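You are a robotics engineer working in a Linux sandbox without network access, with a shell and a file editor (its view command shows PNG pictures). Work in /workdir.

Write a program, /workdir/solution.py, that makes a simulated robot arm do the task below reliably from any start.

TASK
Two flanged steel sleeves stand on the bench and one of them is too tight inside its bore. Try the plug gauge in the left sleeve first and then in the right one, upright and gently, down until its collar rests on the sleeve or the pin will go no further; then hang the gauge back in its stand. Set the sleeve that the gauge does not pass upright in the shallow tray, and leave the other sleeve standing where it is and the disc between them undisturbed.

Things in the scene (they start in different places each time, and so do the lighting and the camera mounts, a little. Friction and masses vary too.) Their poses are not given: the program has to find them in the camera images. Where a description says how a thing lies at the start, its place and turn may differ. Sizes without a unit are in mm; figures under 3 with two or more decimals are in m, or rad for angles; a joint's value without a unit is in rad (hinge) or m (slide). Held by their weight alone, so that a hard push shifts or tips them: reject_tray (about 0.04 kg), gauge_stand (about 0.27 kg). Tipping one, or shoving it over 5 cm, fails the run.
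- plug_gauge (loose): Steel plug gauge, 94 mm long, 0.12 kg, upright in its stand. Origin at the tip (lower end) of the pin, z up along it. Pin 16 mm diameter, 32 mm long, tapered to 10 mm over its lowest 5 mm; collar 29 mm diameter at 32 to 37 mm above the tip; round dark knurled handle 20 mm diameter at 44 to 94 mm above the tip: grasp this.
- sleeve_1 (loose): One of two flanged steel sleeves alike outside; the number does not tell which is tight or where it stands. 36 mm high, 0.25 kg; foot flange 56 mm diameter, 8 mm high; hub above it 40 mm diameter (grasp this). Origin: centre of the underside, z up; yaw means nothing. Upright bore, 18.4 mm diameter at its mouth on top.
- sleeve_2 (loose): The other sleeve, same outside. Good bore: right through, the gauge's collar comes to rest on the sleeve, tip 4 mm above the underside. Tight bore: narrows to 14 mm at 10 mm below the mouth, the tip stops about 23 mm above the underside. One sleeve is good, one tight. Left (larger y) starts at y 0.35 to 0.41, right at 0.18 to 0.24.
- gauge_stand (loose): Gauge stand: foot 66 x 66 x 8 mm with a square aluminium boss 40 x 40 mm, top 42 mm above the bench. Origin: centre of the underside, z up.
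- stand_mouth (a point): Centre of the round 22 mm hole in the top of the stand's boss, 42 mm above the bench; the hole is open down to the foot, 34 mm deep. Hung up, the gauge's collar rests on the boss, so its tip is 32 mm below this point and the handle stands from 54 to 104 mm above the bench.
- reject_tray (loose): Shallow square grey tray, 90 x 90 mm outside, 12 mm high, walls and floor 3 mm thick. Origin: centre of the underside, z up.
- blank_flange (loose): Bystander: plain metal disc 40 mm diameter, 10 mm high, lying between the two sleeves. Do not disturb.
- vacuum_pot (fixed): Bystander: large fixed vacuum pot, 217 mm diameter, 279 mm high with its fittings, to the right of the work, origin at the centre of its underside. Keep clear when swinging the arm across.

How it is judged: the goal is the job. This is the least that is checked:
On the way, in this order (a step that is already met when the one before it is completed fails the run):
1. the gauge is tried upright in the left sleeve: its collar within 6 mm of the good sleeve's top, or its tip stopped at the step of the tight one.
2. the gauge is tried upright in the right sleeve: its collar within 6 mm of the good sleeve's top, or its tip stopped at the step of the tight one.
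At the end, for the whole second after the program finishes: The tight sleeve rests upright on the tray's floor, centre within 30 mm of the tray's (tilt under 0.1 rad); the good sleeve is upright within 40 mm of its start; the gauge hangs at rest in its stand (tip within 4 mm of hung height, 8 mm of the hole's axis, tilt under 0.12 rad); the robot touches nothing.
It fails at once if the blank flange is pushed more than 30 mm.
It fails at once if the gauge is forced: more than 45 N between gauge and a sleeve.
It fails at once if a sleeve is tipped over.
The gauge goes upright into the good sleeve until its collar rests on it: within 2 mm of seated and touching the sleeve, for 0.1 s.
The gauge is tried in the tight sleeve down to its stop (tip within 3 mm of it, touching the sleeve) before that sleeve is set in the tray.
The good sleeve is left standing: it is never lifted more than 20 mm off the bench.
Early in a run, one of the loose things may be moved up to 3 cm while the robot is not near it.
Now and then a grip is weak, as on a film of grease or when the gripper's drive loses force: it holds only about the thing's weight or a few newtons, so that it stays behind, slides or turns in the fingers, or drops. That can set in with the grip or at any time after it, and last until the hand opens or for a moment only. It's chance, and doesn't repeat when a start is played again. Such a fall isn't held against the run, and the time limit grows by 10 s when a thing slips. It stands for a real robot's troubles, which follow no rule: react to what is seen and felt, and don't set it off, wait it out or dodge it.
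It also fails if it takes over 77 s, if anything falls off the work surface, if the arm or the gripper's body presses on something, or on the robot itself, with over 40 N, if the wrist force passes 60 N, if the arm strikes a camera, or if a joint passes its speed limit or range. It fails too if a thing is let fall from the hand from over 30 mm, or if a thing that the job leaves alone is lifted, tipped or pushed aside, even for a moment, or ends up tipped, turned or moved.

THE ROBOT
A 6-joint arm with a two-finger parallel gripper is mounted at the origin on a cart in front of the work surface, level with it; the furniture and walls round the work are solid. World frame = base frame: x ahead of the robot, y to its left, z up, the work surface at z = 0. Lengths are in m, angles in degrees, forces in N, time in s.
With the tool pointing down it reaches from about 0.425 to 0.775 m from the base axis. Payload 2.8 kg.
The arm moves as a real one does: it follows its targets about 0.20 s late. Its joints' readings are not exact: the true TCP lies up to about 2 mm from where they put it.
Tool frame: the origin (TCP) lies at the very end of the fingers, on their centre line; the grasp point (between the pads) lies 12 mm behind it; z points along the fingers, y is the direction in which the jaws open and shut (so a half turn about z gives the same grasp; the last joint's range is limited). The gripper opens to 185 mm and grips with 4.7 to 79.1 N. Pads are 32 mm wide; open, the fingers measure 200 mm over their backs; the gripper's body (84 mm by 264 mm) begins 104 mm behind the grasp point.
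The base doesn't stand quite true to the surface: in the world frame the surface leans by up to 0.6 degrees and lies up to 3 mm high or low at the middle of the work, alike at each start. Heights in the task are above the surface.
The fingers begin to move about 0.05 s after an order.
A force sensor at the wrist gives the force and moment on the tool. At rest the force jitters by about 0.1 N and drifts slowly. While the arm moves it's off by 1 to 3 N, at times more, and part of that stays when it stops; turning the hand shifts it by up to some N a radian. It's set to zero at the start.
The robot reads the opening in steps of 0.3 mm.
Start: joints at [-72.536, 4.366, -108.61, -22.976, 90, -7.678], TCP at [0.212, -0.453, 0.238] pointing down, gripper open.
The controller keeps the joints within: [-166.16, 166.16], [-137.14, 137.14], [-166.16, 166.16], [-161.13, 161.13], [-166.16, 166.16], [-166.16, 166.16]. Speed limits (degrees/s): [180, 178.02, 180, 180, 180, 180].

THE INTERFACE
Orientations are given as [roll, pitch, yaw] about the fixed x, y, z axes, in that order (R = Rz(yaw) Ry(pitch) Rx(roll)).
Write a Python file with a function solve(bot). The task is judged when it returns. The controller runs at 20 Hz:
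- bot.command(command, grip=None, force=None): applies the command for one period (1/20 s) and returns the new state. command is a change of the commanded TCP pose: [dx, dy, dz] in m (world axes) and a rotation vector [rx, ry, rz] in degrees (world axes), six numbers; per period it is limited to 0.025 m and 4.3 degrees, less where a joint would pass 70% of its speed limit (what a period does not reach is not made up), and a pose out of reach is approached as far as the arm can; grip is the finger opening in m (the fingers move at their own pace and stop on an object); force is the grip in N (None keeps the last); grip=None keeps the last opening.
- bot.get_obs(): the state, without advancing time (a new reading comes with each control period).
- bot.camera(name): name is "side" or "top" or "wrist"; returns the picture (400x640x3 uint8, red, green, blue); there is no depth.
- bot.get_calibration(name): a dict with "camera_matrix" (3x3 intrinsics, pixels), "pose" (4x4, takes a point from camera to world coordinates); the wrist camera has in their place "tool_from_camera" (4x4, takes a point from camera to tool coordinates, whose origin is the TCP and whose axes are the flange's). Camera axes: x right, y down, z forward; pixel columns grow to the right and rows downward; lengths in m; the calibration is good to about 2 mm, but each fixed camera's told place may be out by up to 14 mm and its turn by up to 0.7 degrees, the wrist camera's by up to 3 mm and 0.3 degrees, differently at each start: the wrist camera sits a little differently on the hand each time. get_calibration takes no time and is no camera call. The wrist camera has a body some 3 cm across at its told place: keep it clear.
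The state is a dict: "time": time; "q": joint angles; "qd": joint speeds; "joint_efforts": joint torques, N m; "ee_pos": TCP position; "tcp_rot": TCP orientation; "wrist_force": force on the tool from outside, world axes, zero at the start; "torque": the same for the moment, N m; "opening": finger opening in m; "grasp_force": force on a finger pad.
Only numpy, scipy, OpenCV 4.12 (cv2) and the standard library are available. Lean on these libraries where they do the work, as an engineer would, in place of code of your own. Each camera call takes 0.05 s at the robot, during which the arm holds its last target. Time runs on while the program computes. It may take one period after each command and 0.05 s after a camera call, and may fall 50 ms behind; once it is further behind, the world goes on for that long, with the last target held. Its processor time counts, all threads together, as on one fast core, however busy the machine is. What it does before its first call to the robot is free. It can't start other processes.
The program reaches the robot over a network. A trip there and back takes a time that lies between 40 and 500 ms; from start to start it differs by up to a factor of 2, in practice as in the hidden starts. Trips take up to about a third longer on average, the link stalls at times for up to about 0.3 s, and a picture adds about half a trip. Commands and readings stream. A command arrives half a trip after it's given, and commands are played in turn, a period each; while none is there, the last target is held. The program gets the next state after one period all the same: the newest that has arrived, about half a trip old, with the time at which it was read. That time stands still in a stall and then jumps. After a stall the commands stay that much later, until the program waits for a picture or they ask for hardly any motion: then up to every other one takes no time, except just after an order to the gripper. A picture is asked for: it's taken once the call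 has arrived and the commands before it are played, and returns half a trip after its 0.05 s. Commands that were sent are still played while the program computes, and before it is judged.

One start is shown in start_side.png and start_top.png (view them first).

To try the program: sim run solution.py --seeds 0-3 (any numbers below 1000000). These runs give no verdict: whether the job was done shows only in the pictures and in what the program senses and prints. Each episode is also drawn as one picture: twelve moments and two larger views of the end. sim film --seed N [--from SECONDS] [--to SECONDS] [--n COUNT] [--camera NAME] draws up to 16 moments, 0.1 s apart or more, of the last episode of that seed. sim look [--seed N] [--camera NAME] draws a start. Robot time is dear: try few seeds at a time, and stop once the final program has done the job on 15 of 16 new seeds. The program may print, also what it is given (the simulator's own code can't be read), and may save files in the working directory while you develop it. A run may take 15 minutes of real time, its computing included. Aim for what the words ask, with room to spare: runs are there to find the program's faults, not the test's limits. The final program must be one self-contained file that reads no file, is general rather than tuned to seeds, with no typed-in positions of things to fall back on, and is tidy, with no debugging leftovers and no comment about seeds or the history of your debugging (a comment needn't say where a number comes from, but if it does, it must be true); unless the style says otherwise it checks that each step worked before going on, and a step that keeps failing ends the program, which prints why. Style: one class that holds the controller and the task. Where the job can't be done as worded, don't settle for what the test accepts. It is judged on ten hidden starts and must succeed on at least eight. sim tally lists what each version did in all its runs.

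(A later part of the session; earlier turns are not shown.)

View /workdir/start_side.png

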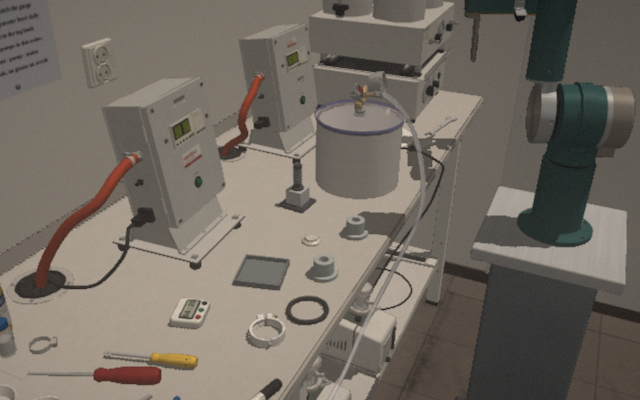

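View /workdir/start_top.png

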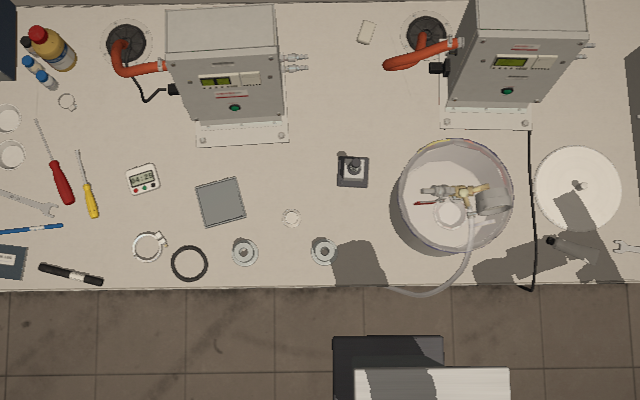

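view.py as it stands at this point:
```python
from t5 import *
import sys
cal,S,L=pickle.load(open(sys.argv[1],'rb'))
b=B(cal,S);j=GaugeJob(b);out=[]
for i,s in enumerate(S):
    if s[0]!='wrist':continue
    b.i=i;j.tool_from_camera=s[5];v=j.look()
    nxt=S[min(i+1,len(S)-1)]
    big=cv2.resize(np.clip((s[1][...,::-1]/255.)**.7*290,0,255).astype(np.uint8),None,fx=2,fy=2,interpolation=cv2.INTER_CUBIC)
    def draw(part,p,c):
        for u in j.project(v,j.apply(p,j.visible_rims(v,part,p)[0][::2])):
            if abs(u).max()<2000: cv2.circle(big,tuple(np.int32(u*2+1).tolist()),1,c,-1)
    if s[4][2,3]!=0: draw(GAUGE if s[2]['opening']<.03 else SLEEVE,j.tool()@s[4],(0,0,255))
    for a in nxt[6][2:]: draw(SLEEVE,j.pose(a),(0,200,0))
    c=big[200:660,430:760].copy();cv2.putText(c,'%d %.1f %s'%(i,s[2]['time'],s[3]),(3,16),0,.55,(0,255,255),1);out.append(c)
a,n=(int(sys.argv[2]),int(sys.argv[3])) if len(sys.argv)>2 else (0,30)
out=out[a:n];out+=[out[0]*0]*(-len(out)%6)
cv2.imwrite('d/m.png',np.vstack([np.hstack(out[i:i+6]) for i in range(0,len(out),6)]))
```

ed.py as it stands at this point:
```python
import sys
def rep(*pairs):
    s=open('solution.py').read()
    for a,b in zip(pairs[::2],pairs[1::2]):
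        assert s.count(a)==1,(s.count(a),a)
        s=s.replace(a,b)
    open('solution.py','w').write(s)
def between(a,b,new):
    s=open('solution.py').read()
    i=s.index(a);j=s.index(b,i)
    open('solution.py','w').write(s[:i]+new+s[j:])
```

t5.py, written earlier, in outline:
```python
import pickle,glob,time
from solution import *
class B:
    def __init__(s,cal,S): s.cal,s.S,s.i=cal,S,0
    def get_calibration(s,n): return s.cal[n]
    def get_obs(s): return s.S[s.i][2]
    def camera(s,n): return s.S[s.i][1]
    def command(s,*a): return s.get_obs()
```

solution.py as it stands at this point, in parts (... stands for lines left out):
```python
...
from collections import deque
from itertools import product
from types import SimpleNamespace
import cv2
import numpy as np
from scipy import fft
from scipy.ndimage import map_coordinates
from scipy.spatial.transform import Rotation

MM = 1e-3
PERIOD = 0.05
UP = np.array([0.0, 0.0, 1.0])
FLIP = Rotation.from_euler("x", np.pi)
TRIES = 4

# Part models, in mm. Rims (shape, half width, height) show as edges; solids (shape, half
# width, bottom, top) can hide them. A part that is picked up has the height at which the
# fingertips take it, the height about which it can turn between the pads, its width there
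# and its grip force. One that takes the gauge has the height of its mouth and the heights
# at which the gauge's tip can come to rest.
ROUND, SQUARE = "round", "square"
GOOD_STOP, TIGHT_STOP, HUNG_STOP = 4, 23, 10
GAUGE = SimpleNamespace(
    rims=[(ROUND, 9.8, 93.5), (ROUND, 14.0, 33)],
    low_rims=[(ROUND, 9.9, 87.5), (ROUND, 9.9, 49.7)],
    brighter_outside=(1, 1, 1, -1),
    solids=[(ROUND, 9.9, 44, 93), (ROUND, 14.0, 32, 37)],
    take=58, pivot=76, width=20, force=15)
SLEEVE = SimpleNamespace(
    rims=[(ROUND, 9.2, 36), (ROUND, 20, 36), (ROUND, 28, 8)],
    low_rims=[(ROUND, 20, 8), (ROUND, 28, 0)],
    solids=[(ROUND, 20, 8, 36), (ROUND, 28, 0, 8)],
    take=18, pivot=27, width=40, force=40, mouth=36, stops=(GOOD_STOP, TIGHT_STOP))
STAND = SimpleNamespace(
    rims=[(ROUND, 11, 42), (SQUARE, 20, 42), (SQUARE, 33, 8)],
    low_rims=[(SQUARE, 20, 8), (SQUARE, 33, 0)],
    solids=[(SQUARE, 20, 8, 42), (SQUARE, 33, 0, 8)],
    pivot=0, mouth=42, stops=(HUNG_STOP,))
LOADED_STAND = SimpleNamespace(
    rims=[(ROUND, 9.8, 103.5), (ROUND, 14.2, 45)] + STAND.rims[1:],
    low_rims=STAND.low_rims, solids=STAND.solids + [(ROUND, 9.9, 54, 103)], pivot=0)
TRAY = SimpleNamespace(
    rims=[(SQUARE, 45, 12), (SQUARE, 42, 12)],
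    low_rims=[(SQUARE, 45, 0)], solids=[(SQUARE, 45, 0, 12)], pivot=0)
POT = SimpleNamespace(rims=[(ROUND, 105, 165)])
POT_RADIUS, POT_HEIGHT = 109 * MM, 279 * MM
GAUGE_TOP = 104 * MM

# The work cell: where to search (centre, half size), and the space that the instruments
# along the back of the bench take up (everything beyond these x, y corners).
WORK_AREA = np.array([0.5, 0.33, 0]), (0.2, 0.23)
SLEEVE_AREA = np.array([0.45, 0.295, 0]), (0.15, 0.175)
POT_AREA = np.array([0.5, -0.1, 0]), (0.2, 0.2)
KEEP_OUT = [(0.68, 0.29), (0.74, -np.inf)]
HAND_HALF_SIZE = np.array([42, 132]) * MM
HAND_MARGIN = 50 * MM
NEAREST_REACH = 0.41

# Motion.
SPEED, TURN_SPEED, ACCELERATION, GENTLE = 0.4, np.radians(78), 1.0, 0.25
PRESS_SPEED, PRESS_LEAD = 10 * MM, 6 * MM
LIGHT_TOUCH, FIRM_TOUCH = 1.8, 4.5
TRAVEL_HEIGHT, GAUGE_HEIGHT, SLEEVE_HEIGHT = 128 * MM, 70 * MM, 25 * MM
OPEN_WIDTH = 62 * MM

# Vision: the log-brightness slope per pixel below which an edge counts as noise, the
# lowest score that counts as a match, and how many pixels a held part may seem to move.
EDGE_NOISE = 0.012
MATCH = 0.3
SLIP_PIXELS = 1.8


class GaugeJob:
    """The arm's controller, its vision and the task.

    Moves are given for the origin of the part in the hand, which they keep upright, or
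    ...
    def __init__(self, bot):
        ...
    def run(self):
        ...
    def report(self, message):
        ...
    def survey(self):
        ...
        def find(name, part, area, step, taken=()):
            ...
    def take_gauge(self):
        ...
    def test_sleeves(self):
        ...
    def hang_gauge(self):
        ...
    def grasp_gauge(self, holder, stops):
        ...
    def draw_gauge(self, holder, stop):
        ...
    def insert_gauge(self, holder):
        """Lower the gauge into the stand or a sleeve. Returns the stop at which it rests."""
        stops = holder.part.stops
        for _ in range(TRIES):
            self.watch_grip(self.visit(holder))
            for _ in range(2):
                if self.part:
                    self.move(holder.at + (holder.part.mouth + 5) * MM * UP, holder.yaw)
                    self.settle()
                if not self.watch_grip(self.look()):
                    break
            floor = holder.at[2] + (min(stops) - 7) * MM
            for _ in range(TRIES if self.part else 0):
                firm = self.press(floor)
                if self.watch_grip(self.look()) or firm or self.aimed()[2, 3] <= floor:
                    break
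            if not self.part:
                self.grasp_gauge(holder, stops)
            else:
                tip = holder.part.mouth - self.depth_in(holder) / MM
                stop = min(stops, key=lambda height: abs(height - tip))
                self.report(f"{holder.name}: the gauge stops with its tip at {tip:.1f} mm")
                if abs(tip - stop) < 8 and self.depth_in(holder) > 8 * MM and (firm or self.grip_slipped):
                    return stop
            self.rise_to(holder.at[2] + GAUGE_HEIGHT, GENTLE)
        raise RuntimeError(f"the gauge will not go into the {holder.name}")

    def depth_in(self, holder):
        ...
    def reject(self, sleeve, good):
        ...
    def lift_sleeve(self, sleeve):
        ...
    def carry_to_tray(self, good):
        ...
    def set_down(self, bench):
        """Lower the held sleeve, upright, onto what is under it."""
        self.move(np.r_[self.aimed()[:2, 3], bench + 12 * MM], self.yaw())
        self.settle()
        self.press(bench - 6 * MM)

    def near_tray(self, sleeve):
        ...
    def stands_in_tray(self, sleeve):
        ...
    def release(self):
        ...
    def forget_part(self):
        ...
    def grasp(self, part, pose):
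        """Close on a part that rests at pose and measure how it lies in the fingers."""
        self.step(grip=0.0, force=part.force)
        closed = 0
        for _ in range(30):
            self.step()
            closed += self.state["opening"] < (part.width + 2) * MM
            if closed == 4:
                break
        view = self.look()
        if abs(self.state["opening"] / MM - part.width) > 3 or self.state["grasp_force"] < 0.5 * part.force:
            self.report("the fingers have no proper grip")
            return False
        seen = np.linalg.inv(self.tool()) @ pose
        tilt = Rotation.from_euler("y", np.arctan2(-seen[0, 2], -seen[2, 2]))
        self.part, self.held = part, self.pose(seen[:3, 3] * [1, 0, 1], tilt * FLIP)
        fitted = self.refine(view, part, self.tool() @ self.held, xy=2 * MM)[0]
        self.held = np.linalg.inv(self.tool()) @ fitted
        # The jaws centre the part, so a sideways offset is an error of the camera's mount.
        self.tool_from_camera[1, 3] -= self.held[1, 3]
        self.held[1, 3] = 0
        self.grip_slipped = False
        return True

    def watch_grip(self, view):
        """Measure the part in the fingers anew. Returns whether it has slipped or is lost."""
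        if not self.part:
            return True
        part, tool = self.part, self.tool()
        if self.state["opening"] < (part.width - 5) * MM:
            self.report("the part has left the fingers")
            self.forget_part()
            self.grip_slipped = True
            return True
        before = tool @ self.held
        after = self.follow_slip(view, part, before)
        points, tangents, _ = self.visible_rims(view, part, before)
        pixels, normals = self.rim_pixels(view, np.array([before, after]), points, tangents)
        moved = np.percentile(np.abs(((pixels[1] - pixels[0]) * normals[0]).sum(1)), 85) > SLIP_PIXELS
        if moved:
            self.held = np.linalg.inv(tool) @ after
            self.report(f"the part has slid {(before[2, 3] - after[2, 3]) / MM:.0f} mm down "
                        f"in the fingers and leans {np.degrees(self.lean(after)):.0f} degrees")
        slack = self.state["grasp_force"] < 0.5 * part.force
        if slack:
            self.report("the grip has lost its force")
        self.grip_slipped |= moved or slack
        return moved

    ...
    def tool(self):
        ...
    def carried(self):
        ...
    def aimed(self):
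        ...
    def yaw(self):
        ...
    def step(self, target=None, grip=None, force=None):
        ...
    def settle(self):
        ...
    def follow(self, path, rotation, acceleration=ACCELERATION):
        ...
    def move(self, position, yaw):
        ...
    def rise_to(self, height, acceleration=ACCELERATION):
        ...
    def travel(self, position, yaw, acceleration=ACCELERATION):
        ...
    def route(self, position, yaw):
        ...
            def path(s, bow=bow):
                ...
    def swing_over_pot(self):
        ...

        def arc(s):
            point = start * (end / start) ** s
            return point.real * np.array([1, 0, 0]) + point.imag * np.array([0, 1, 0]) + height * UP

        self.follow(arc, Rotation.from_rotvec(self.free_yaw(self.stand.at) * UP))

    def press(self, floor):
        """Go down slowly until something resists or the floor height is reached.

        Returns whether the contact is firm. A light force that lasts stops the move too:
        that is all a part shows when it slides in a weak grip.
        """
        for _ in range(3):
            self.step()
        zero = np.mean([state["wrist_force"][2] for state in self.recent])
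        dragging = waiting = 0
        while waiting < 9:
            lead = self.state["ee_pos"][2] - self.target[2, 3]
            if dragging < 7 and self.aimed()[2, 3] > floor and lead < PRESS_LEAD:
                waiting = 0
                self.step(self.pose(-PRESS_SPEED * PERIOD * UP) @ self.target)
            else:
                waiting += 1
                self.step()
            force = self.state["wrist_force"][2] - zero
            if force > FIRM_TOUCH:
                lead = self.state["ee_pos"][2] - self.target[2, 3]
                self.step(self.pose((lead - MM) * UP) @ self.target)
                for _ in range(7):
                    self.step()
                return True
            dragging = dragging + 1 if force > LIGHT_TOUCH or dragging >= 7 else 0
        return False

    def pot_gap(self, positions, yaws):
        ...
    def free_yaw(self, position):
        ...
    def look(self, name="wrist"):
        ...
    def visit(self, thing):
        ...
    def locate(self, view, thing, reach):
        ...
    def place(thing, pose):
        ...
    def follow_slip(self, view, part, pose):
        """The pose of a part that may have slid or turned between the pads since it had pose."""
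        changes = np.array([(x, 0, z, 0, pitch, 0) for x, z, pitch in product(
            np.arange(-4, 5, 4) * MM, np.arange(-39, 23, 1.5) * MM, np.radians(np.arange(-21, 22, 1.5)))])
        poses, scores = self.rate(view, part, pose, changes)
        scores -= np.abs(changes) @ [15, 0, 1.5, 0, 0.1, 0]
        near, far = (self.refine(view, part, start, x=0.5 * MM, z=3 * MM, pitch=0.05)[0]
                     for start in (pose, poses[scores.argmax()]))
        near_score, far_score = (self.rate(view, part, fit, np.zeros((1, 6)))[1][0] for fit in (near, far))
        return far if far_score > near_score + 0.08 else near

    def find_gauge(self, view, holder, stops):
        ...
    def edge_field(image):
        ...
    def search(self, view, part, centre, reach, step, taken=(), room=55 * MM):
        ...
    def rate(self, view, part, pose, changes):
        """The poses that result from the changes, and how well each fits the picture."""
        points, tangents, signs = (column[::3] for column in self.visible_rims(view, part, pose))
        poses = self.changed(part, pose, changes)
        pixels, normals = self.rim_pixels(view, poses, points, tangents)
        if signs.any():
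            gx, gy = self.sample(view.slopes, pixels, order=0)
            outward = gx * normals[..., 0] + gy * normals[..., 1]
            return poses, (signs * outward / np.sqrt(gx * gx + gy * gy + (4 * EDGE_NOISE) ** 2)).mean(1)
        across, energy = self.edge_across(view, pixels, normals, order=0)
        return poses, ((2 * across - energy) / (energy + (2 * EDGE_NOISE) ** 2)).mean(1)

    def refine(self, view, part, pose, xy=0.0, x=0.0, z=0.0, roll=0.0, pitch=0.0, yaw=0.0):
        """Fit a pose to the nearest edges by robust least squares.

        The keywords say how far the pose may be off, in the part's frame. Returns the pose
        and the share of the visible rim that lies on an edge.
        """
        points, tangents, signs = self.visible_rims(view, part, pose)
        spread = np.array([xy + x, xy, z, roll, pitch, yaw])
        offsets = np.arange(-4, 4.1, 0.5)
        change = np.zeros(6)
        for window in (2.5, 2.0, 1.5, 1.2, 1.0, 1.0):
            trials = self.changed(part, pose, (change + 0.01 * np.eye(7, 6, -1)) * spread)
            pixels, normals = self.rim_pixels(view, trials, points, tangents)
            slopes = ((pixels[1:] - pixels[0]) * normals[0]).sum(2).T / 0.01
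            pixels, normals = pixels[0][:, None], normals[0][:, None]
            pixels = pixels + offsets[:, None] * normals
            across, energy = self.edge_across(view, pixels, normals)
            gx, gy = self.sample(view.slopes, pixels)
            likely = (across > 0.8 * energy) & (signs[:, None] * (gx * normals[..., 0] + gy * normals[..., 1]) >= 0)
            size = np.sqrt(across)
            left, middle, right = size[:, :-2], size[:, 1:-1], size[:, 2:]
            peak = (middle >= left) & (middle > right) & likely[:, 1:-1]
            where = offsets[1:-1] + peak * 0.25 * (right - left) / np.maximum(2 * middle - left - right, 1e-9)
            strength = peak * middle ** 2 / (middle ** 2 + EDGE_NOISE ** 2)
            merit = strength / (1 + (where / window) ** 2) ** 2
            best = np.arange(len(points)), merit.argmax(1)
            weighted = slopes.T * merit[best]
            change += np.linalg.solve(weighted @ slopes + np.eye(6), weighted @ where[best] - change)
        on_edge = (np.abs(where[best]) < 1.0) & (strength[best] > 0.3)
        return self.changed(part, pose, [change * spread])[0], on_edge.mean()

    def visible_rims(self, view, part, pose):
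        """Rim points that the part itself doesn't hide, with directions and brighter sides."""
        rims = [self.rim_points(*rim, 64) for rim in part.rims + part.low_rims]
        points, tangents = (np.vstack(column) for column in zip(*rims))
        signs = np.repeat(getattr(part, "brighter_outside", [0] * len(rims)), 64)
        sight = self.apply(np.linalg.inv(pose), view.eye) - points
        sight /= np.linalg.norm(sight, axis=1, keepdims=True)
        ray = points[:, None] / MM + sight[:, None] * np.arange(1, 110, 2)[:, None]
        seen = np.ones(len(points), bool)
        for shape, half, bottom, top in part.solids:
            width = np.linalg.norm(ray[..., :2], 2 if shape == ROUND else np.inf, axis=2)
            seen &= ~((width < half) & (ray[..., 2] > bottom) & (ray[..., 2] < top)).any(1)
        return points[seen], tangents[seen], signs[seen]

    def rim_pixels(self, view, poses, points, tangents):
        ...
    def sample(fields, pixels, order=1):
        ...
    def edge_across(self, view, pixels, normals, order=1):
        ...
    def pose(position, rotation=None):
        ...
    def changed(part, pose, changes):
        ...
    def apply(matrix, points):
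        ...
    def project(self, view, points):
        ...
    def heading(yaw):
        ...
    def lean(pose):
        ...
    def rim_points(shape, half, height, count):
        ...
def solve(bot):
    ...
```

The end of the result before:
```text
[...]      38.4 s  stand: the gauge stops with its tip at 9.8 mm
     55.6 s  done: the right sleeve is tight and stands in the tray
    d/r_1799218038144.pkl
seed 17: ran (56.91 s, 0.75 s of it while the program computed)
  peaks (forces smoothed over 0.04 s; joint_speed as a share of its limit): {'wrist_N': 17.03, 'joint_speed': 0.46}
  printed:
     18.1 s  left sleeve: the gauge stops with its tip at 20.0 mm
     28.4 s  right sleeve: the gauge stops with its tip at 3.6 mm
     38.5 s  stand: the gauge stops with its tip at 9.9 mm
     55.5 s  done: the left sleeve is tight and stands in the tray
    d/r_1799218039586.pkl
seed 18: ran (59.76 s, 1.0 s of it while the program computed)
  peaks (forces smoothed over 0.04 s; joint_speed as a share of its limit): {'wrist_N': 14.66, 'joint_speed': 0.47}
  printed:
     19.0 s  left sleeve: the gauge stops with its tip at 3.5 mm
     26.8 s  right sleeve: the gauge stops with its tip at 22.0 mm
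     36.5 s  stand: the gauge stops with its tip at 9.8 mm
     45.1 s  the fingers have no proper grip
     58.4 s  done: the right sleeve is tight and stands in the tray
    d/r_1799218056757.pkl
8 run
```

```bash
cd /workdir; python3 view.py d/r_1799218005708.pkl 0 12; python3 -c "
import pickle,numpy as np
np.set_printoptions(precision=1,suppress=True,linewidth=200)
cal,S,L=pickle.load(open('d/r_1799218005708.pkl','rb'))
for s in S[1:10]: print(s[3],s[4][:3,3]*1e3,s[2]['opening'])
for p,o in L[::2]:
  if 13.5<o['time']<20: print(round(o['time'],2),round(p[2]*1e3,1),o['ee_pos']*1e3,o['wrist_force'],o['grasp_force'])
cal,S,L=pickle.load(open('d/r_1799218056757.pkl','rb'))
print([(round(o['time'],1),round(o['opening']*1e3),round(o['grasp_force'],1)) for p,o in L if 44.3<o['time']<45.6])
"
```

View /workdir/d/m.png

```text
visit [0. 0. 0.] 0.062088
grasp_gauge [0. 0. 0.] 0.062088
grasp [0. 0. 0.] 0.019344
draw_gauge [-0.6  0.  58.8] 0.019344
visit [-0.6  0.  58.8] 0.019344
visit [-0.6  0.  58.8] 0.019344
insert_gauge [-0.6  0.  58.8] 0.019344
insert_gauge [ 1.   0.  49.9] 0.019344
insert_gauge [ 1.   0.  49.9] 0.019344
13.65 127.6 [378.2 369.6 128.4] [-1.7 -0.2 -1.1] 14.986606752499938
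13.75 127.6 [378.2 369.6 128.4] [-1.6 -0.2 -0.9] 14.986856617033482
13.85 127.6 [377.6 369.1 128.4] [-1.3  0.  -1.1] 14.986866675317287
13.95 127.6 [375.5 366.5 128.4] [-1.9  0.9 -1.2] 14.986612228676677
14.04 127.6 [373.6 360.6 128.3] [-2.   0.5 -1.2] 14.986943174153566
14.15 127.6 [371.9 352.3 128.4] [-1.6 -0.2 -1.2] 14.986962508410215
14.24 127.6 [370.9 347.  128.5] [-1.8 -1.1 -0.8] 14.987335139885545
14.34 127.6 [370.6 344.2 128.6] [-1.5 -0.6 -1.1] 14.987052697688341
14.45 127.6 [370.6 343.2 128.5] [-1.6 -0.1 -1. ] 14.986786795780063
14.78 127.6 [370.4 342.7 128.4] [-1.7 -0.1 -1. ] 14.98713232576847
14.88 124.6 [370.5 342.7 128.4] [-1.8 -0.2 -1. ] 14.986738376319408
14.98 117.4 [371.4 343.  129. ] [-1.7 -0.4 -0.7] 14.986852370202541
15.08 108.8 [374.1 343.4 127.2] [-1.2 -0.4  0.4] 14.986711302772164
15.18 101.6 [377.6 343.  119.7] [-1.6  0.5 -0.8] 14.986924035474658
15.28 98.6 [381.3 342.1 110.1] [-1.3 -0.3 -1.1] 14.987082704901695
15.38 98.6 [384.2 341.2 102. ] [-1.6 -0.2 -1.5] 14.986928477883339
15.48 98.6 [386.6 341.3  98.9] [-1.8 -0.5 -1.2] 14.986965609714389
15.58 98.6 [388.5 342.2  99.1] [-1.7 -0.5 -0.9] 14.986706273630261
15.68 98.6 [389.4 342.7  99.6] [-1.7 -0.4 -1.1] 14.98664628714323
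16.05 97.7 [389.9 342.9  99.5] [-1.8 -0.3 -1. ] 14.986901404336095
16.15 92.8 [390.3 343.2  99.7] [-2.3 -0.2 -1.7] 14.986662408336997
16.24 89.6 [393.6 344.2 101.1] [-0.5  0.4  0.1] 14.987011263146996
16.34 89.6 [393.1 343.3  97.7] [-1.6  0.2 -1.3] 14.986949656158686
16.45 89.6 [390.5 342.3  93.2] [-1.7 -0.2 -1.9] 14.98696661554277
16.55 89.6 [389.  342.4  91.7] [-1.8 -0.3 -1.4] 14.986812081187963
16.65 89.6 [388.2 342.8  91.4] [-1.6 -0.3 -0.9] 14.986818144097924
16.74 89.6 [387.7 343.   91.2] [-1.7 -0.3 -0.9] 14.987415466457605
17.07 89.6 [386.9 342.9  90.6] [-1.4 -0.7 -0.6] 14.990158025175333
17.17 89.6 [386.8 342.9  90.6] [-1.4 -0.9 -0.4] 14.990671863779426
17.27 89.1 [386.8 342.9  90.5] [-1.4 -0.9 -0.7] 14.991275668144226
17.38 88.1 [386.7 342.9  90.4] [-1.6 -1.3 -0.3] 14.99311488121748
17.48 87.1 [386.8 343.   90. ] [-1.4 -1.5 -0.1] 14.995926255360246
17.57 86.1 [386.7 342.9  89. ] [-1.4 -1.4 -0.2] 14.995865933597088
17.66 85.1 [386.7 342.8  88.1] [-1.7 -0.7 -0.8] 14.993073027580976
17.77 84.1 [386.6 342.8  86.9] [-1.3 -0.9 -0.9] 14.993279138579965
17.88 83.1 [386.6 342.8  85.9] [-1.6 -0.9 -0.7] 14.994839541614056
17.98 82.1 [386.7 342.9  85. ] [-1.6 -1.  -0.5] 14.994077822193503
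18.07 81.1 [386.6 342.8  84. ] [-1.6 -1.  -0.8] 14.992857556790113
18.18 80.1 [386.7 342.8  83.1] [-1.5 -1.2 -0.7] 14.993940247222781
18.27 79.1 [386.7 342.9  82.1] [-1.4 -1.3 -0.8] 14.994639409705997
18.38 78.1 [386.7 342.9  81.2] [-1.4 -1.6  0.2] 15.000382466241717
18.48 77.1 [386.8 342.9  80.2] [-1.6 -1.1  0.2] 14.99782140366733
18.57 76.1 [386.9 343.   79.4] [-2.  -2.3  3.6] 15.014661429449916
18.68 75.1 [387.4 343.3  79.1] [-2.8 -3.5  9.1] 15.052132057026029
18.77 78.3 [388.  343.7  78.9] [-3.6 -4.  13.6] 15.074435438410028
18.88 78.3 [388.1 343.8  78.9] [-3.7 -4.1 13.7] 15.082872657579856
18.98 78.3 [388.1 343.7  78.9] [-3.7 -4.2 13.7] 15.082801025243953
19.3 78.3 [388.  343.7  78.8] [-3.7 -4.  15.2] 15.073651983224114
19.39 79.4 [388.  343.7  78.8] [-3.9 -3.8 15.3] 15.073060978424376
19.5 82.5 [387.7 343.6  78.9] [-3.2 -2.7 12.2] 15.03450139425695
19.6 87.0 [386.8 343.   79. ] [-1.2  1.1  4.2] 14.983811527490616
19.69 92.5 [385.  341.8  79.6] [-0.7  0.3 -0.2] 14.98709156177938
19.8 98.4 [383.9 341.1  83.3] [-2.3 -0.3 -1.3] 14.988107085227966
19.9 104.4 [385.2 342.1  90.3] [-2.   0.1 -1.2] 14.988136757165194
[(44.3, 62, 0.0), (44.4, 62, 0.0), (44.4, 62, 0.0), (44.5, 62, 0.0), (44.5, 62, 0.0), (44.6, 62, 0.0), (44.6, 62, 0.0), (44.7, 61, 0.0), (44.7, 57, 0.0), (44.8, 49, 0.0), (44.8, 41, 40.2), (44.9, 40, 40.0), (44.9, 40, 40.0), (45.0, 40, 40.0), (45.2, 41, 17.4), (45.2, 41, 17.4), (45.3, 42, 0.1), (45.3, 48, 0.0), (45.4, 57, 0.0), (45.4, 60, 0.0), (45.5, 61, 0.0), (45.5, 62, 0.0), (45.6, 62, 0.0)]
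```

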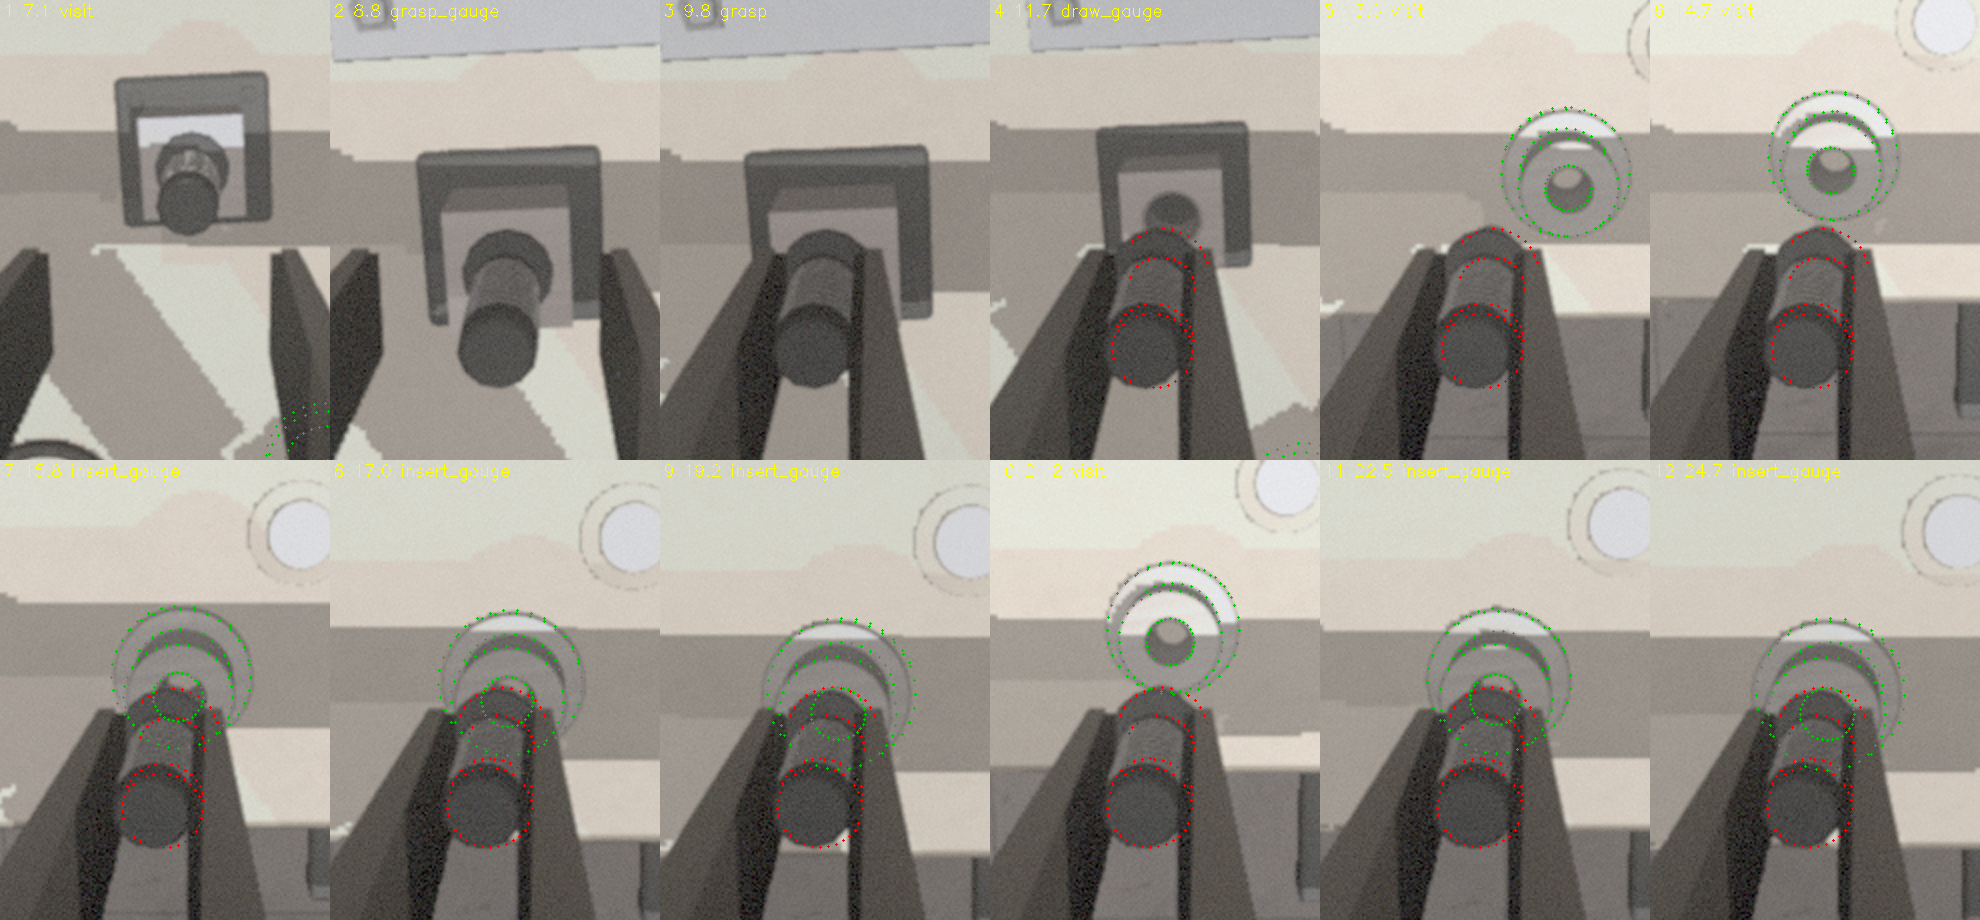

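```bash
cd /workdir; python3 - <<'E'
from ed import *
rep('''        seen = np.ones(len(points), bool)
''','''        between_pads = np.abs(points[:, 1]) < (part.width / 2 - 2) * MM if part is self.part else True
        seen = np.full(len(points), between_pads)
''','''"""Rim points that the part itself doesn't hide, with''','''"""Rim points clear of the part itself and of the pads, with''',
'''        fitted = self.refine(view, part, self.tool() @ self.held, xy=2 * MM)[0]
        self.held = np.linalg.inv(self.tool()) @ fitted
''','''        shifts = np.arange(-4, 4.1, 0.5) * MM
        poses, scores = self.rate(view, part, self.carried(), list(product(shifts, shifts, *[[0]] * 4)))
        self.held = np.linalg.inv(self.tool()) @ self.refine(view, part, poses[scores.argmax()], xy=MM)[0]
''','start, x=0.5 * MM, z=3 * MM','start, xy=0.5 * MM, z=3 * MM','xy=0.0, x=0.0, z','xy=0.0, z','[xy + x, xy,','[xy, xy,',
'''            self.held = np.linalg.inv(tool) @ after
''','''            self.held = np.linalg.inv(tool) @ after
            self.held[1, 3] = 0
''',
'''(column[::3] for column in self.visible_rims(view, part, pose))''','''(column[::2] for column in self.visible_rims(view, part, pose))''',
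'PRESS_SPEED, PRESS_LEAD = 10 * MM, 6 * MM','PRESS_SPEED, CREEP_SPEED, PRESS_LEAD = 12 * MM, 6 * MM, 6 * MM',
'''            floor = holder.at[2] + (min(stops) - 7) * MM
            for _ in range(TRIES if self.part else 0):
                firm = self.press(floor)
                if self.watch_grip(self.look()) or firm or self.aimed()[2, 3] <= floor:
                    break
''','''            for _ in range(TRIES if self.part else 0):
                firm = self.press(holder.at[2] + np.array(stops) * MM)
                if self.watch_grip(self.look()) or firm:
                    break
''','self.press(bench - 6 * MM)','self.press(np.array([bench + TRAY_FLOOR]))','GAUGE_TOP = 104 * MM','GAUGE_TOP, TRAY_FLOOR = 104 * MM, 3 * MM',
'''    def press(self, floor):
        """Go down slowly until something resists or the floor height is reached.
''','''    def press(self, stops):
        """Go down until something resists, creeping near the heights where it is expected.
''','''            if dragging < 7 and self.aimed()[2, 3] > floor and lead < PRESS_LEAD:
                waiting = 0
                self.step(self.pose(-PRESS_SPEED * PERIOD * UP) @ self.target)
''','''            above = (self.aimed()[2, 3] - stops) / MM
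            if dragging < 10 and above.max() > -10 and lead < PRESS_LEAD:
                waiting = 0
                speed = CREEP_SPEED if np.any((above < 2) & (above > -7)) else PRESS_SPEED
                self.step(self.pose(-speed * PERIOD * UP) @ self.target)
''','dragging >= 7','dragging >= 10',
'''                if abs(tip - stop) < 8 and self.depth_in(holder) > 8 * MM and (firm or self.grip_slipped):
                    return stop
            self.rise_to(holder.at[2] + GAUGE_HEIGHT, GENTLE)
''','''                inside = tip < holder.part.mouth - 8
                plain = abs(tip - stop) < (12 if holder is self.stand else 8)
                if inside and plain and (firm or self.grip_slipped):
                    return stop
            self.rise_to(holder.at[2] + GAUGE_HEIGHT, GENTLE)
            if self.grip_slipped and holder is not self.stand:
                # The stand squares the gauge up, so that the next try starts from a known grip.
                self.insert_gauge(self.stand)
                self.grasp_gauge(self.stand, STAND.stops)
                self.draw_gauge(self.stand, HUNG_STOP)
''')
E
cat > t8.py <<'E'
from t5 import *
import sys
for f in sorted(glob.glob('d/r_*'))[int(sys.argv[1]) if sys.argv[1:] else 0:]:
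    cal,S,L=pickle.load(open(f,'rb'));b=B(cal,S);j=GaugeJob(b);j.report=lambda m:None;line=[]
    for i,s in enumerate(S):
        b.i=i;j.state=s[2]
        if s[3]=='grasp':
            if s[2]['opening']<.03: part=GAUGE
            else: part=SLEEVE;p=j.pose(min(s[6][2:],key=lambda a:np.linalg.norm(a-s[2]['ee_pos'])))
            j.grasp(part,p);line.append('|y%.1f x%.1f'%(j.tool_from_camera[1,3]*1e3-11,j.held[0,3]*1e3))
        elif s[3]=='grasp_gauge':
            j.forget_part();k=np.argmin([np.linalg.norm((a-s[2]['ee_pos'])[:2]) for a in s[6]])
            p,sc=j.find_gauge(j.look(),SimpleNamespace(at=s[6][k]),[10] if k==0 else [4,23]);line.append('G(%.2f z%.0f l%.0f)'%(sc,(p[2,3]-s[6][k][2])*1e3,np.degrees(j.lean(p))))
        elif s[4][2,3]!=0 and j.part and s[2]['opening']>.015:
            v=j.look();bf=j.carried();a=j.follow_slip(v,j.part,bf)
            P,T,_=j.visible_rims(v,j.part,bf);px,n=j.rim_pixels(v,np.array([bf,a]),P,T)
            d=np.percentile(np.abs(((px[1]-px[0])*n[0]).sum(1)),85)
            line.append('%.1f'%d+('[z%.1f l%.1f]'%((a-bf)[2,3]*1e3,np.degrees(j.lean(a))) if d>1.2 else ''))
            j.watch_grip(v)
    print(f[-10:],' '.join(line))
E
sed -i 's/x=.003,z/xy=.003,z/' t5.py; python3 t8.py; python3 t5.py | grep -v '^   '| tail -22
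```

```text
558724.pkl G(0.84 z10 l0) |y0.7 x-0.9 0.5 0.5 0.5 1.5[z-0.7 l1.3] 0.4 0.3 0.3 0.5 0.3 0.7 0.5 0.7 |y1.1 x-0.5 0.4 0.5
565768.pkl G(0.78 z10 l0) |y0.2 x-1.1 0.2 0.1 0.1 0.4 0.2 0.2 0.2 0.2 0.1 0.2 0.3 0.2 0.6 |y0.2 x-1.7 0.6 0.5
571106.pkl G(0.82 z10 l0) |y1.7 x-0.1 0.4 0.3 0.2 0.5 0.3 0.3 0.2 1.5[z-0.1 l1.6] G(0.86 z23 l2) |y1.5 x-2.4 0.2 0.2 0.5 0.9 |y1.6 x-1.2 0.5 0.3
595806.pkl G(0.82 z10 l0) |y0.0 x0.0 G(0.87 z10 l0) |y0.1 x-0.9 0.1 0.2 0.1 0.7 0.3 0.3 0.4 0.4 0.2 0.2 8.6[z4.3 l8.8] 0.3 |y0.1 x-1.8 0.4 0.4
896926.pkl G(0.82 z10 l0) |y0.3 x-0.6 0.2 0.2 0.1 0.5 0.1 0.2 0.2 0.3 0.2 0.3 0.3 0.7 |y0.3 x-1.4 0.5 0.6
900490.pkl G(0.83 z10 l0) |y-0.1 x-0.6 0.6 0.3 0.3 0.3 1.9[z-1.4 l1.8] 0.9 0.9 0.9 1.4[z-0.7 l0.4] 0.8 0.8 0.8 1.0 |y-0.2 x-0.6 0.4 0.3
909472.pkl G(0.84 z10 l0) |y-0.8 x-0.1 0.3 0.3 0.2 0.4 0.3 0.3 0.2 1.9[z0.1 l2.2] G(0.85 z23 l3) |y-0.8 x-3.6 0.2 0.4 0.3 0.6 |y-0.7 x-1.0 0.4 0.5
915107.pkl G(0.85 z10 l0) |y1.2 x-0.3 0.4 0.2 0.1 0.5 0.2 0.4 0.4 0.3 0.7 0.4 0.4 0.4 0.7 |y1.3 x-2.0 0.3 0.4
005708.pkl G(0.86 z10 l0) |y3.7 x-0.7 0.4 0.2 0.3 0.3 0.3 1.1 0.2 0.3 0.9 0.2 0.2 1.0 0.2 0.3 1.0
038144.pkl G(0.83 z10 l0) |y1.4 x-0.9 0.2 0.2 0.2 0.4 0.2 0.2 0.2 0.3 1.3[z0.5 l1.5] 0.1 0.4 0.4 0.6 |y1.5 x-1.6 0.6 0.7
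039586.pkl G(0.79 z10 l0) |y1.4 x-1.5 0.4 0.3 0.3 0.2 1.2 0.3 0.6 0.6 0.5 0.3 0.6 0.3 8.2[z3.8 l8.3] 8.0[z-6.1 l0.4] |y1.4 x-1.0 0.5 0.5
056757.pkl G(0.83 z10 l0) |y0.5 x-1.0 0.3 0.1 0.1 0.5 0.1 0.1 0.1 1.2[z-0.3 l1.2] 0.2 0.1 0.1 0.4 |y0.5 x-1.0 |y0.7 x-0.8 0.6 0.6
[521.8 480.6  -5.5]
gauge [520.9 479.5   4.5] 0.8104575163398693 0.0
gauge [522.2 481.9   4.5] 0.8421052631578947 0.0
[-1.2  0.  57.4] 0.01177269272161297
2 False t 0.108 tip [520.9 480.1  10. ] held [-1.2  0.  57.4] free [-2.  -0.1 58.4] 0.4 0.78
3 False t 0.106 tip [520.5 479.8  60.7] held [-1.2  0.  57.4] free [-0.2 -0.1 58.9] -1.0 0.76
4 False t 0.102 tip [456.7 383.8  61.9] held [-1.2  0.  57.4] free [-0.6 -0.1 58.7] -0.7 0.7
5 False t 0.101 tip [479.6 400.1  43.1] held [-1.2  0.  57.4] free [-0.3 -0.1 58.5] -0.8 0.67
 16.2 s  the part has slid -8 mm down in the fingers and leans 1 degrees
6 True t 0.102 tip [480.6 400.5  22.7] held [ 0.1  0.  49.6] free [-0.1 -0.1 50.7] -1.3 0.7
 18.6 s  the part has slid -1 mm down in the fingers and leans 5 degrees
7 True t 0.103 tip [341.7 242.1  70.4] held [ 5.   0.  48.7] free [ 4.8  0.1 50.1] -5.3 0.78
8 False t 0.102 tip [370.8 223.6  51.7] held [ 5.   0.  48.7] free [ 4.9  0.2 49.7] -5.2 0.78
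 22.1 s  the part has slid -2 mm down in the fingers and leans 6 degrees
9 True t 0.099 tip [373.6 224.4  39. ] held [ 5.2  0.  46.4] free [ 5.   0.1 48. ] -6.0 0.79
10 False t 0.104 tip [507.4 479.4  73.1] held [ 5.2  0.  46.4] free [ 4.4 -0.  49.4] -5.9 0.65
 31.1 s  the part has slid 2 mm down in the fingers and leans 4 degrees
11 True t 0.103 tip [525.1 480.7  12.8] held [ 2.4  0.  48.7] free [ 2.1 -0.  50.5] -4.1 0.79
[-0.3  0.  16.9] 0.01186670327893225
15 False t 0.186 held [-0.3  0.  16.9] free [ 0.7 -0.1 15.5] -0.8 0.87
16 False t 0.186 held [-0.3  0.  16.9] free [ 0.5 -0.2 16.2] -0.8 0.85
17 False t 0.183 held [-0.3  0.  16.9] free [ 0.7 -0.2 16. ] -1.0 0.73
```

```bash
cd /workdir; cat > t9.py <<'E'
from t5 import *
np.set_printoptions(precision=2,suppress=True)
out=[]
def per(j,v,p):
    P,T,sg=j.visible_rims(v,GAUGE,p);px,n=j.rim_pixels(v,p[None],P,T);gx,gy=j.sample(v.slopes,px[0]);o=sg*(gx*n[0,:,0]+gy*n[0,:,1])/np.sqrt(gx*gx+gy*gy+.048**2)
    return np.array([o[abs(P[:,2]*1e3-r[2])<.01].mean() for r in GAUGE.rims+GAUGE.low_rims]),px[0]
for f in sorted(glob.glob('d/r_*')):
    cal,S,L=pickle.load(open(f,'rb'));b=B(cal,S);j=GaugeJob(b);j.part=GAUGE;R=[]
    for i,s in enumerate(S):
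        if s[4][2,3]>.04 and s[2]['opening']>.015:
            b.i=i;j.held=s[4];j.tool_from_camera=s[5];v=j.look();bf=j.carried();a=j.follow_slip(v,GAUGE,bf)
            nr=j.refine(v,GAUGE,bf,xy=.0005,z=.003,pitch=.05)[0];R.append(per(j,v,nr)[0])
            if j.lean(a)>.08:
                print(f,i,per(j,v,nr)[0],per(j,v,a)[0])
                for p in (nr,a):
                    big=cv2.resize(np.clip((s[1][...,::-1]/255.)**.6*350,0,255).astype(np.uint8),None,fx=5,fy=5,interpolation=cv2.INTER_CUBIC)
                    for u in per(j,v,p)[1]: cv2.circle(big,tuple(np.int32(u*5+2).tolist()),1,(0,0,255),-1)
                    out.append(big[190*5:310*5,260*5:340*5])
    print(f[-10:],np.min(R,0),np.median(R,0))
cv2.imwrite('d/m.png',np.hstack(out[:4]))
E
python3 t9.py
```

View /workdir/d/m.png

```text
558724.pkl [0.31 0.68 0.91 0.81] [0.42 0.89 0.92 0.83]
565768.pkl [ 0.28 -0.11  0.96  0.85] [0.32 0.92 0.96 0.89]
571106.pkl [ 0.39 -0.14  0.88  0.9 ] [0.44 0.9  0.92 0.91]
d/r_1799217595806.pkl 7 [0.14 0.24 0.97 0.9 ] [ 0.86  0.84  0.96 -0.12]
d/r_1799217595806.pkl 17 [ 0.15 -0.47  0.97  0.94] [0.87 0.87 0.95 0.05]
595806.pkl [ 0.1  -0.47  0.97  0.89] [0.14 0.83 0.97 0.9 ]
896926.pkl [0.44 0.62 0.85 0.76] [0.48 0.87 0.87 0.8 ]
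900490.pkl [ 0.18 -0.07  0.89  0.56] [0.31 0.92 0.92 0.81]
909472.pkl [0.44 0.33 0.89 0.88] [0.48 0.93 0.92 0.89]
915107.pkl [0.29 0.41 0.96 0.91] [0.36 0.94 0.97 0.92]
005708.pkl [0.34 0.81 0.37 0.68] [0.76 0.92 0.54 0.75]
038144.pkl [0.25 0.41 0.87 0.79] [0.31 0.77 0.92 0.82]
d/r_1799218039586.pkl 17 [ 0.43 -0.58  0.96  0.89] [0.82 0.69 0.95 0.11]
039586.pkl [ 0.25 -0.58  0.94  0.87] [0.35 0.85 0.95 0.91]
056757.pkl [0.37 0.86 0.92 0.9 ] [0.47 0.93 0.92 0.91]
```

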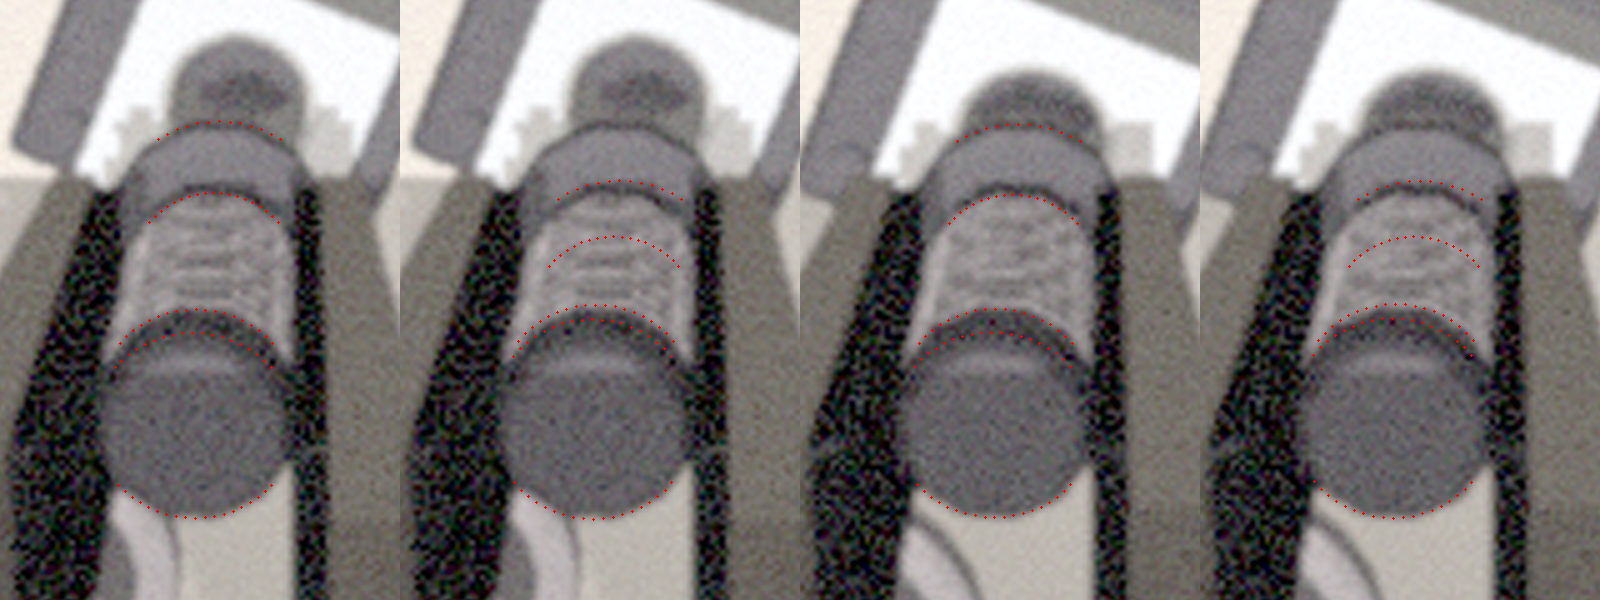

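```bash
cd /workdir; python3 - <<'E'
from ed import *
between('# Part models','ROUND, SQUARE =','''# Part models, in mm. Rims (shape, half width, height) show as edges from above, low rims
# only from the side; solids (shape, half width, bottom, top) can hide them. A part turns
# about the height of its pivot. One that is picked up has the height at which the
# fingertips take it, its width there and its grip force. One that takes the gauge has the
# height of its mouth and the heights at which the gauge's tip can come to rest.
# The gauge's low rims are the ends of its light knurl. Its contrast says, for each rim, how
# surely the outer side is the brighter one; the near side of its top is lost in shading.
''')
rep('brighter_outside=(1, 1, 1, -1),','contrast=(1, 0.5, 1, -1), shaded_above=90,','"brighter_outside"','"contrast"',
'''        for shape, half, bottom, top in part.solids:
''','''        if hasattr(part, "shaded_above"):
            seen &= (points[:, 2] < part.shaded_above * MM) | ((points * sight)[:, :2].sum(1) < 0)
        for shape, half, bottom, top in part.solids:
''','with directions and brighter sides','with directions and contrast','SLIP_PIXELS = 1.8','SLIP_PIXELS = 2.2')
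E
python3 t8.py; python3 t5.py | grep -v '^   '| tail -19; python3 t9.py
```

```text
558724.pkl G(0.98 z10 l0) |y0.7 x-0.9 0.5 0.4 0.5 1.3[z-0.7 l1.3] 0.4 0.2 0.3 0.5 0.3 0.7 0.5 0.7 |y1.0 x-0.5 0.4 0.5
565768.pkl G(0.93 z10 l0) |y0.2 x-1.1 0.3 0.1 0.1 0.4 0.2 0.2 0.2 0.2 0.1 0.2 0.3 0.2 0.7 |y0.2 x-1.7 0.6 0.5
571106.pkl G(0.96 z10 l0) |y1.7 x-0.1 0.3 0.3 0.2 0.6 0.2 0.2 0.2 1.6[z-0.1 l1.5] G(1.00 z23 l2) |y1.5 x-2.3 0.2 0.3 0.5 1.4[z-1.1 l0.2] |y1.6 x-1.2 0.5 0.3
595806.pkl G(0.96 z10 l0) |y0.0 x0.0 G(0.99 z10 l0) |y0.0 x-0.9 0.2 0.2 0.1 0.6 0.3 0.3 0.4 0.6 0.2 0.2 0.2 0.7 |y0.1 x-1.8 0.4 0.4
896926.pkl G(0.97 z10 l0) |y0.3 x-0.6 0.2 0.2 0.1 0.6 0.1 0.2 0.2 0.3 0.2 0.3 0.4 0.7 |y0.3 x-1.4 0.5 0.6
900490.pkl G(0.96 z10 l0) |y-0.2 x-0.6 0.7 0.3 0.3 0.3 2.0[z-1.6 l1.7] 1.1 1.1 1.0 0.8 1.1 1.1 1.2[z-1.4 l1.1] 1.0 |y-0.2 x-0.6 0.4 0.3
909472.pkl G(0.98 z10 l0) |y-0.9 x-0.1 0.3 0.3 0.2 0.5 0.3 0.2 0.2 2.4[z0.0 l2.2] G(1.00 z23 l3) |y-0.8 x-3.7 0.2 0.5 0.3 0.6 |y-0.7 x-1.0 0.4 0.5
915107.pkl G(0.98 z10 l0) |y1.2 x-0.3 0.5 0.2 0.1 0.7 0.2 0.4 0.4 0.3 0.8 0.5 0.5 0.4 0.9 |y1.3 x-2.0 0.3 0.4
005708.pkl G(1.00 z10 l0) |y3.7 x-0.7 0.4 0.3 0.2 0.3 0.2 1.0 0.2 0.2 0.9 0.3 0.2 1.0 0.2 0.2 1.1
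038144.pkl G(0.98 z10 l0) |y1.4 x-0.9 0.2 0.2 0.3 0.5 0.2 0.3 0.2 0.3 1.6[z0.5 l1.4] 0.1 0.3 0.3 0.5 |y1.5 x-1.6 0.6 0.7
039586.pkl G(0.93 z10 l0) |y1.4 x-1.5 0.4 0.3 0.4 0.2 1.1 0.3 0.6 0.5 0.5 0.3 0.5 0.3 0.7 0.3 |y1.4 x-1.0 0.5 0.5
056757.pkl G(0.98 z10 l0) |y0.5 x-1.0 0.3 0.1 0.1 0.7 0.1 0.1 0.1 1.3[z-0.4 l1.2] 0.1 0.1 0.1 0.5 |y0.5 x-1.0 |y0.7 x-0.8 0.6 0.6
[-1.2  0.  57.4] 0.011765441764773904
2 False t 0.054 tip [520.9 480.1  10. ] held [-1.2  0.  57.4] free [-2.  -0.1 58.5] 0.4 0.99
3 False t 0.054 tip [520.4 479.8  60.7] held [-1.2  0.  57.4] free [-0.2 -0.1 59. ] -1.0 0.97
4 False t 0.056 tip [456.7 383.8  61.9] held [-1.2  0.  57.4] free [-0.6 -0.1 58.8] -0.8 0.89
5 False t 0.054 tip [479.6 400.1  43.1] held [-1.2  0.  57.4] free [-0.3 -0.1 58.6] -0.9 0.84
 16.2 s  the part has slid -8 mm down in the fingers and leans 1 degrees
6 True t 0.057 tip [480.7 400.5  22.8] held [ 0.1  0.  49.5] free [-0.1 -0.1 50.7] -1.3 0.9
 18.6 s  the part has slid -1 mm down in the fingers and leans 5 degrees
7 True t 0.097 tip [341.6 242.1  70.3] held [ 4.9  0.  48.9] free [ 4.8  0.1 50.2] -5.4 0.99
8 False t 0.105 tip [370.8 223.7  51.6] held [ 4.9  0.  48.9] free [ 4.9  0.2 49.8] -5.3 0.99
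 22.1 s  the part has slid -2 mm down in the fingers and leans 6 degrees
9 True t 0.106 tip [373.5 224.4  38.7] held [ 5.2  0.  46.8] free [ 5.   0.  48.1] -6.0 0.99
10 False t 0.054 tip [507.3 479.4  72.8] held [ 5.2  0.  46.8] free [ 4.4  0.  49.7] -6.0 0.8
 31.1 s  the part has slid 2 mm down in the fingers and leans 4 degrees
11 True t 0.061 tip [525.  480.7  12.5] held [ 2.4  0.  48.9] free [ 2.1 -0.  50.6] -4.1 1.0
[-0.3  0.  16.9] 0.011865730425806525
15 False t 0.118 held [-0.3  0.  16.9] free [ 0.7 -0.1 15.5] -0.8 0.87
16 False t 0.119 held [-0.3  0.  16.9] free [ 0.5 -0.2 16.2] -0.8 0.85
17 False t 0.131 held [-0.3  0.  16.9] free [ 0.7 -0.2 16. ] -1.0 0.73
558724.pkl [0.85 0.34 0.91 0.81] [0.93 0.45 0.92 0.83]
565768.pkl [ 0.82 -0.05  0.96  0.85] [0.93 0.46 0.96 0.89]
571106.pkl [ 0.84 -0.07  0.89  0.9 ] [0.86 0.45 0.93 0.91]
595806.pkl [ 0.76 -0.23  0.97  0.89] [0.88 0.42 0.97 0.9 ]
896926.pkl [0.86 0.31 0.86 0.76] [0.88 0.43 0.87 0.8 ]
900490.pkl [ 0.79 -0.03  0.9   0.57] [0.88 0.46 0.92 0.81]
909472.pkl [0.89 0.17 0.89 0.88] [0.92 0.47 0.92 0.89]
915107.pkl [0.86 0.21 0.96 0.9 ] [0.92 0.47 0.97 0.92]
005708.pkl [0.48 0.43 0.71 0.58] [0.64 0.46 0.75 0.74]
038144.pkl [0.84 0.21 0.87 0.79] [0.88 0.38 0.92 0.82]
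039586.pkl [ 0.89 -0.29  0.94  0.87] [0.92 0.43 0.95 0.91]
056757.pkl [0.79 0.43 0.92 0.9 ] [0.9  0.47 0.93 0.91]
Traceback (most recent call last):
  File "/workdir/t9.py", line 20, in <module>
    cv2.imwrite('d/m.png',np.hstack(out[:4]))
                          ~~~~~~~~~^^^^^^^^^
ValueError: need at least one array to concatenate
```

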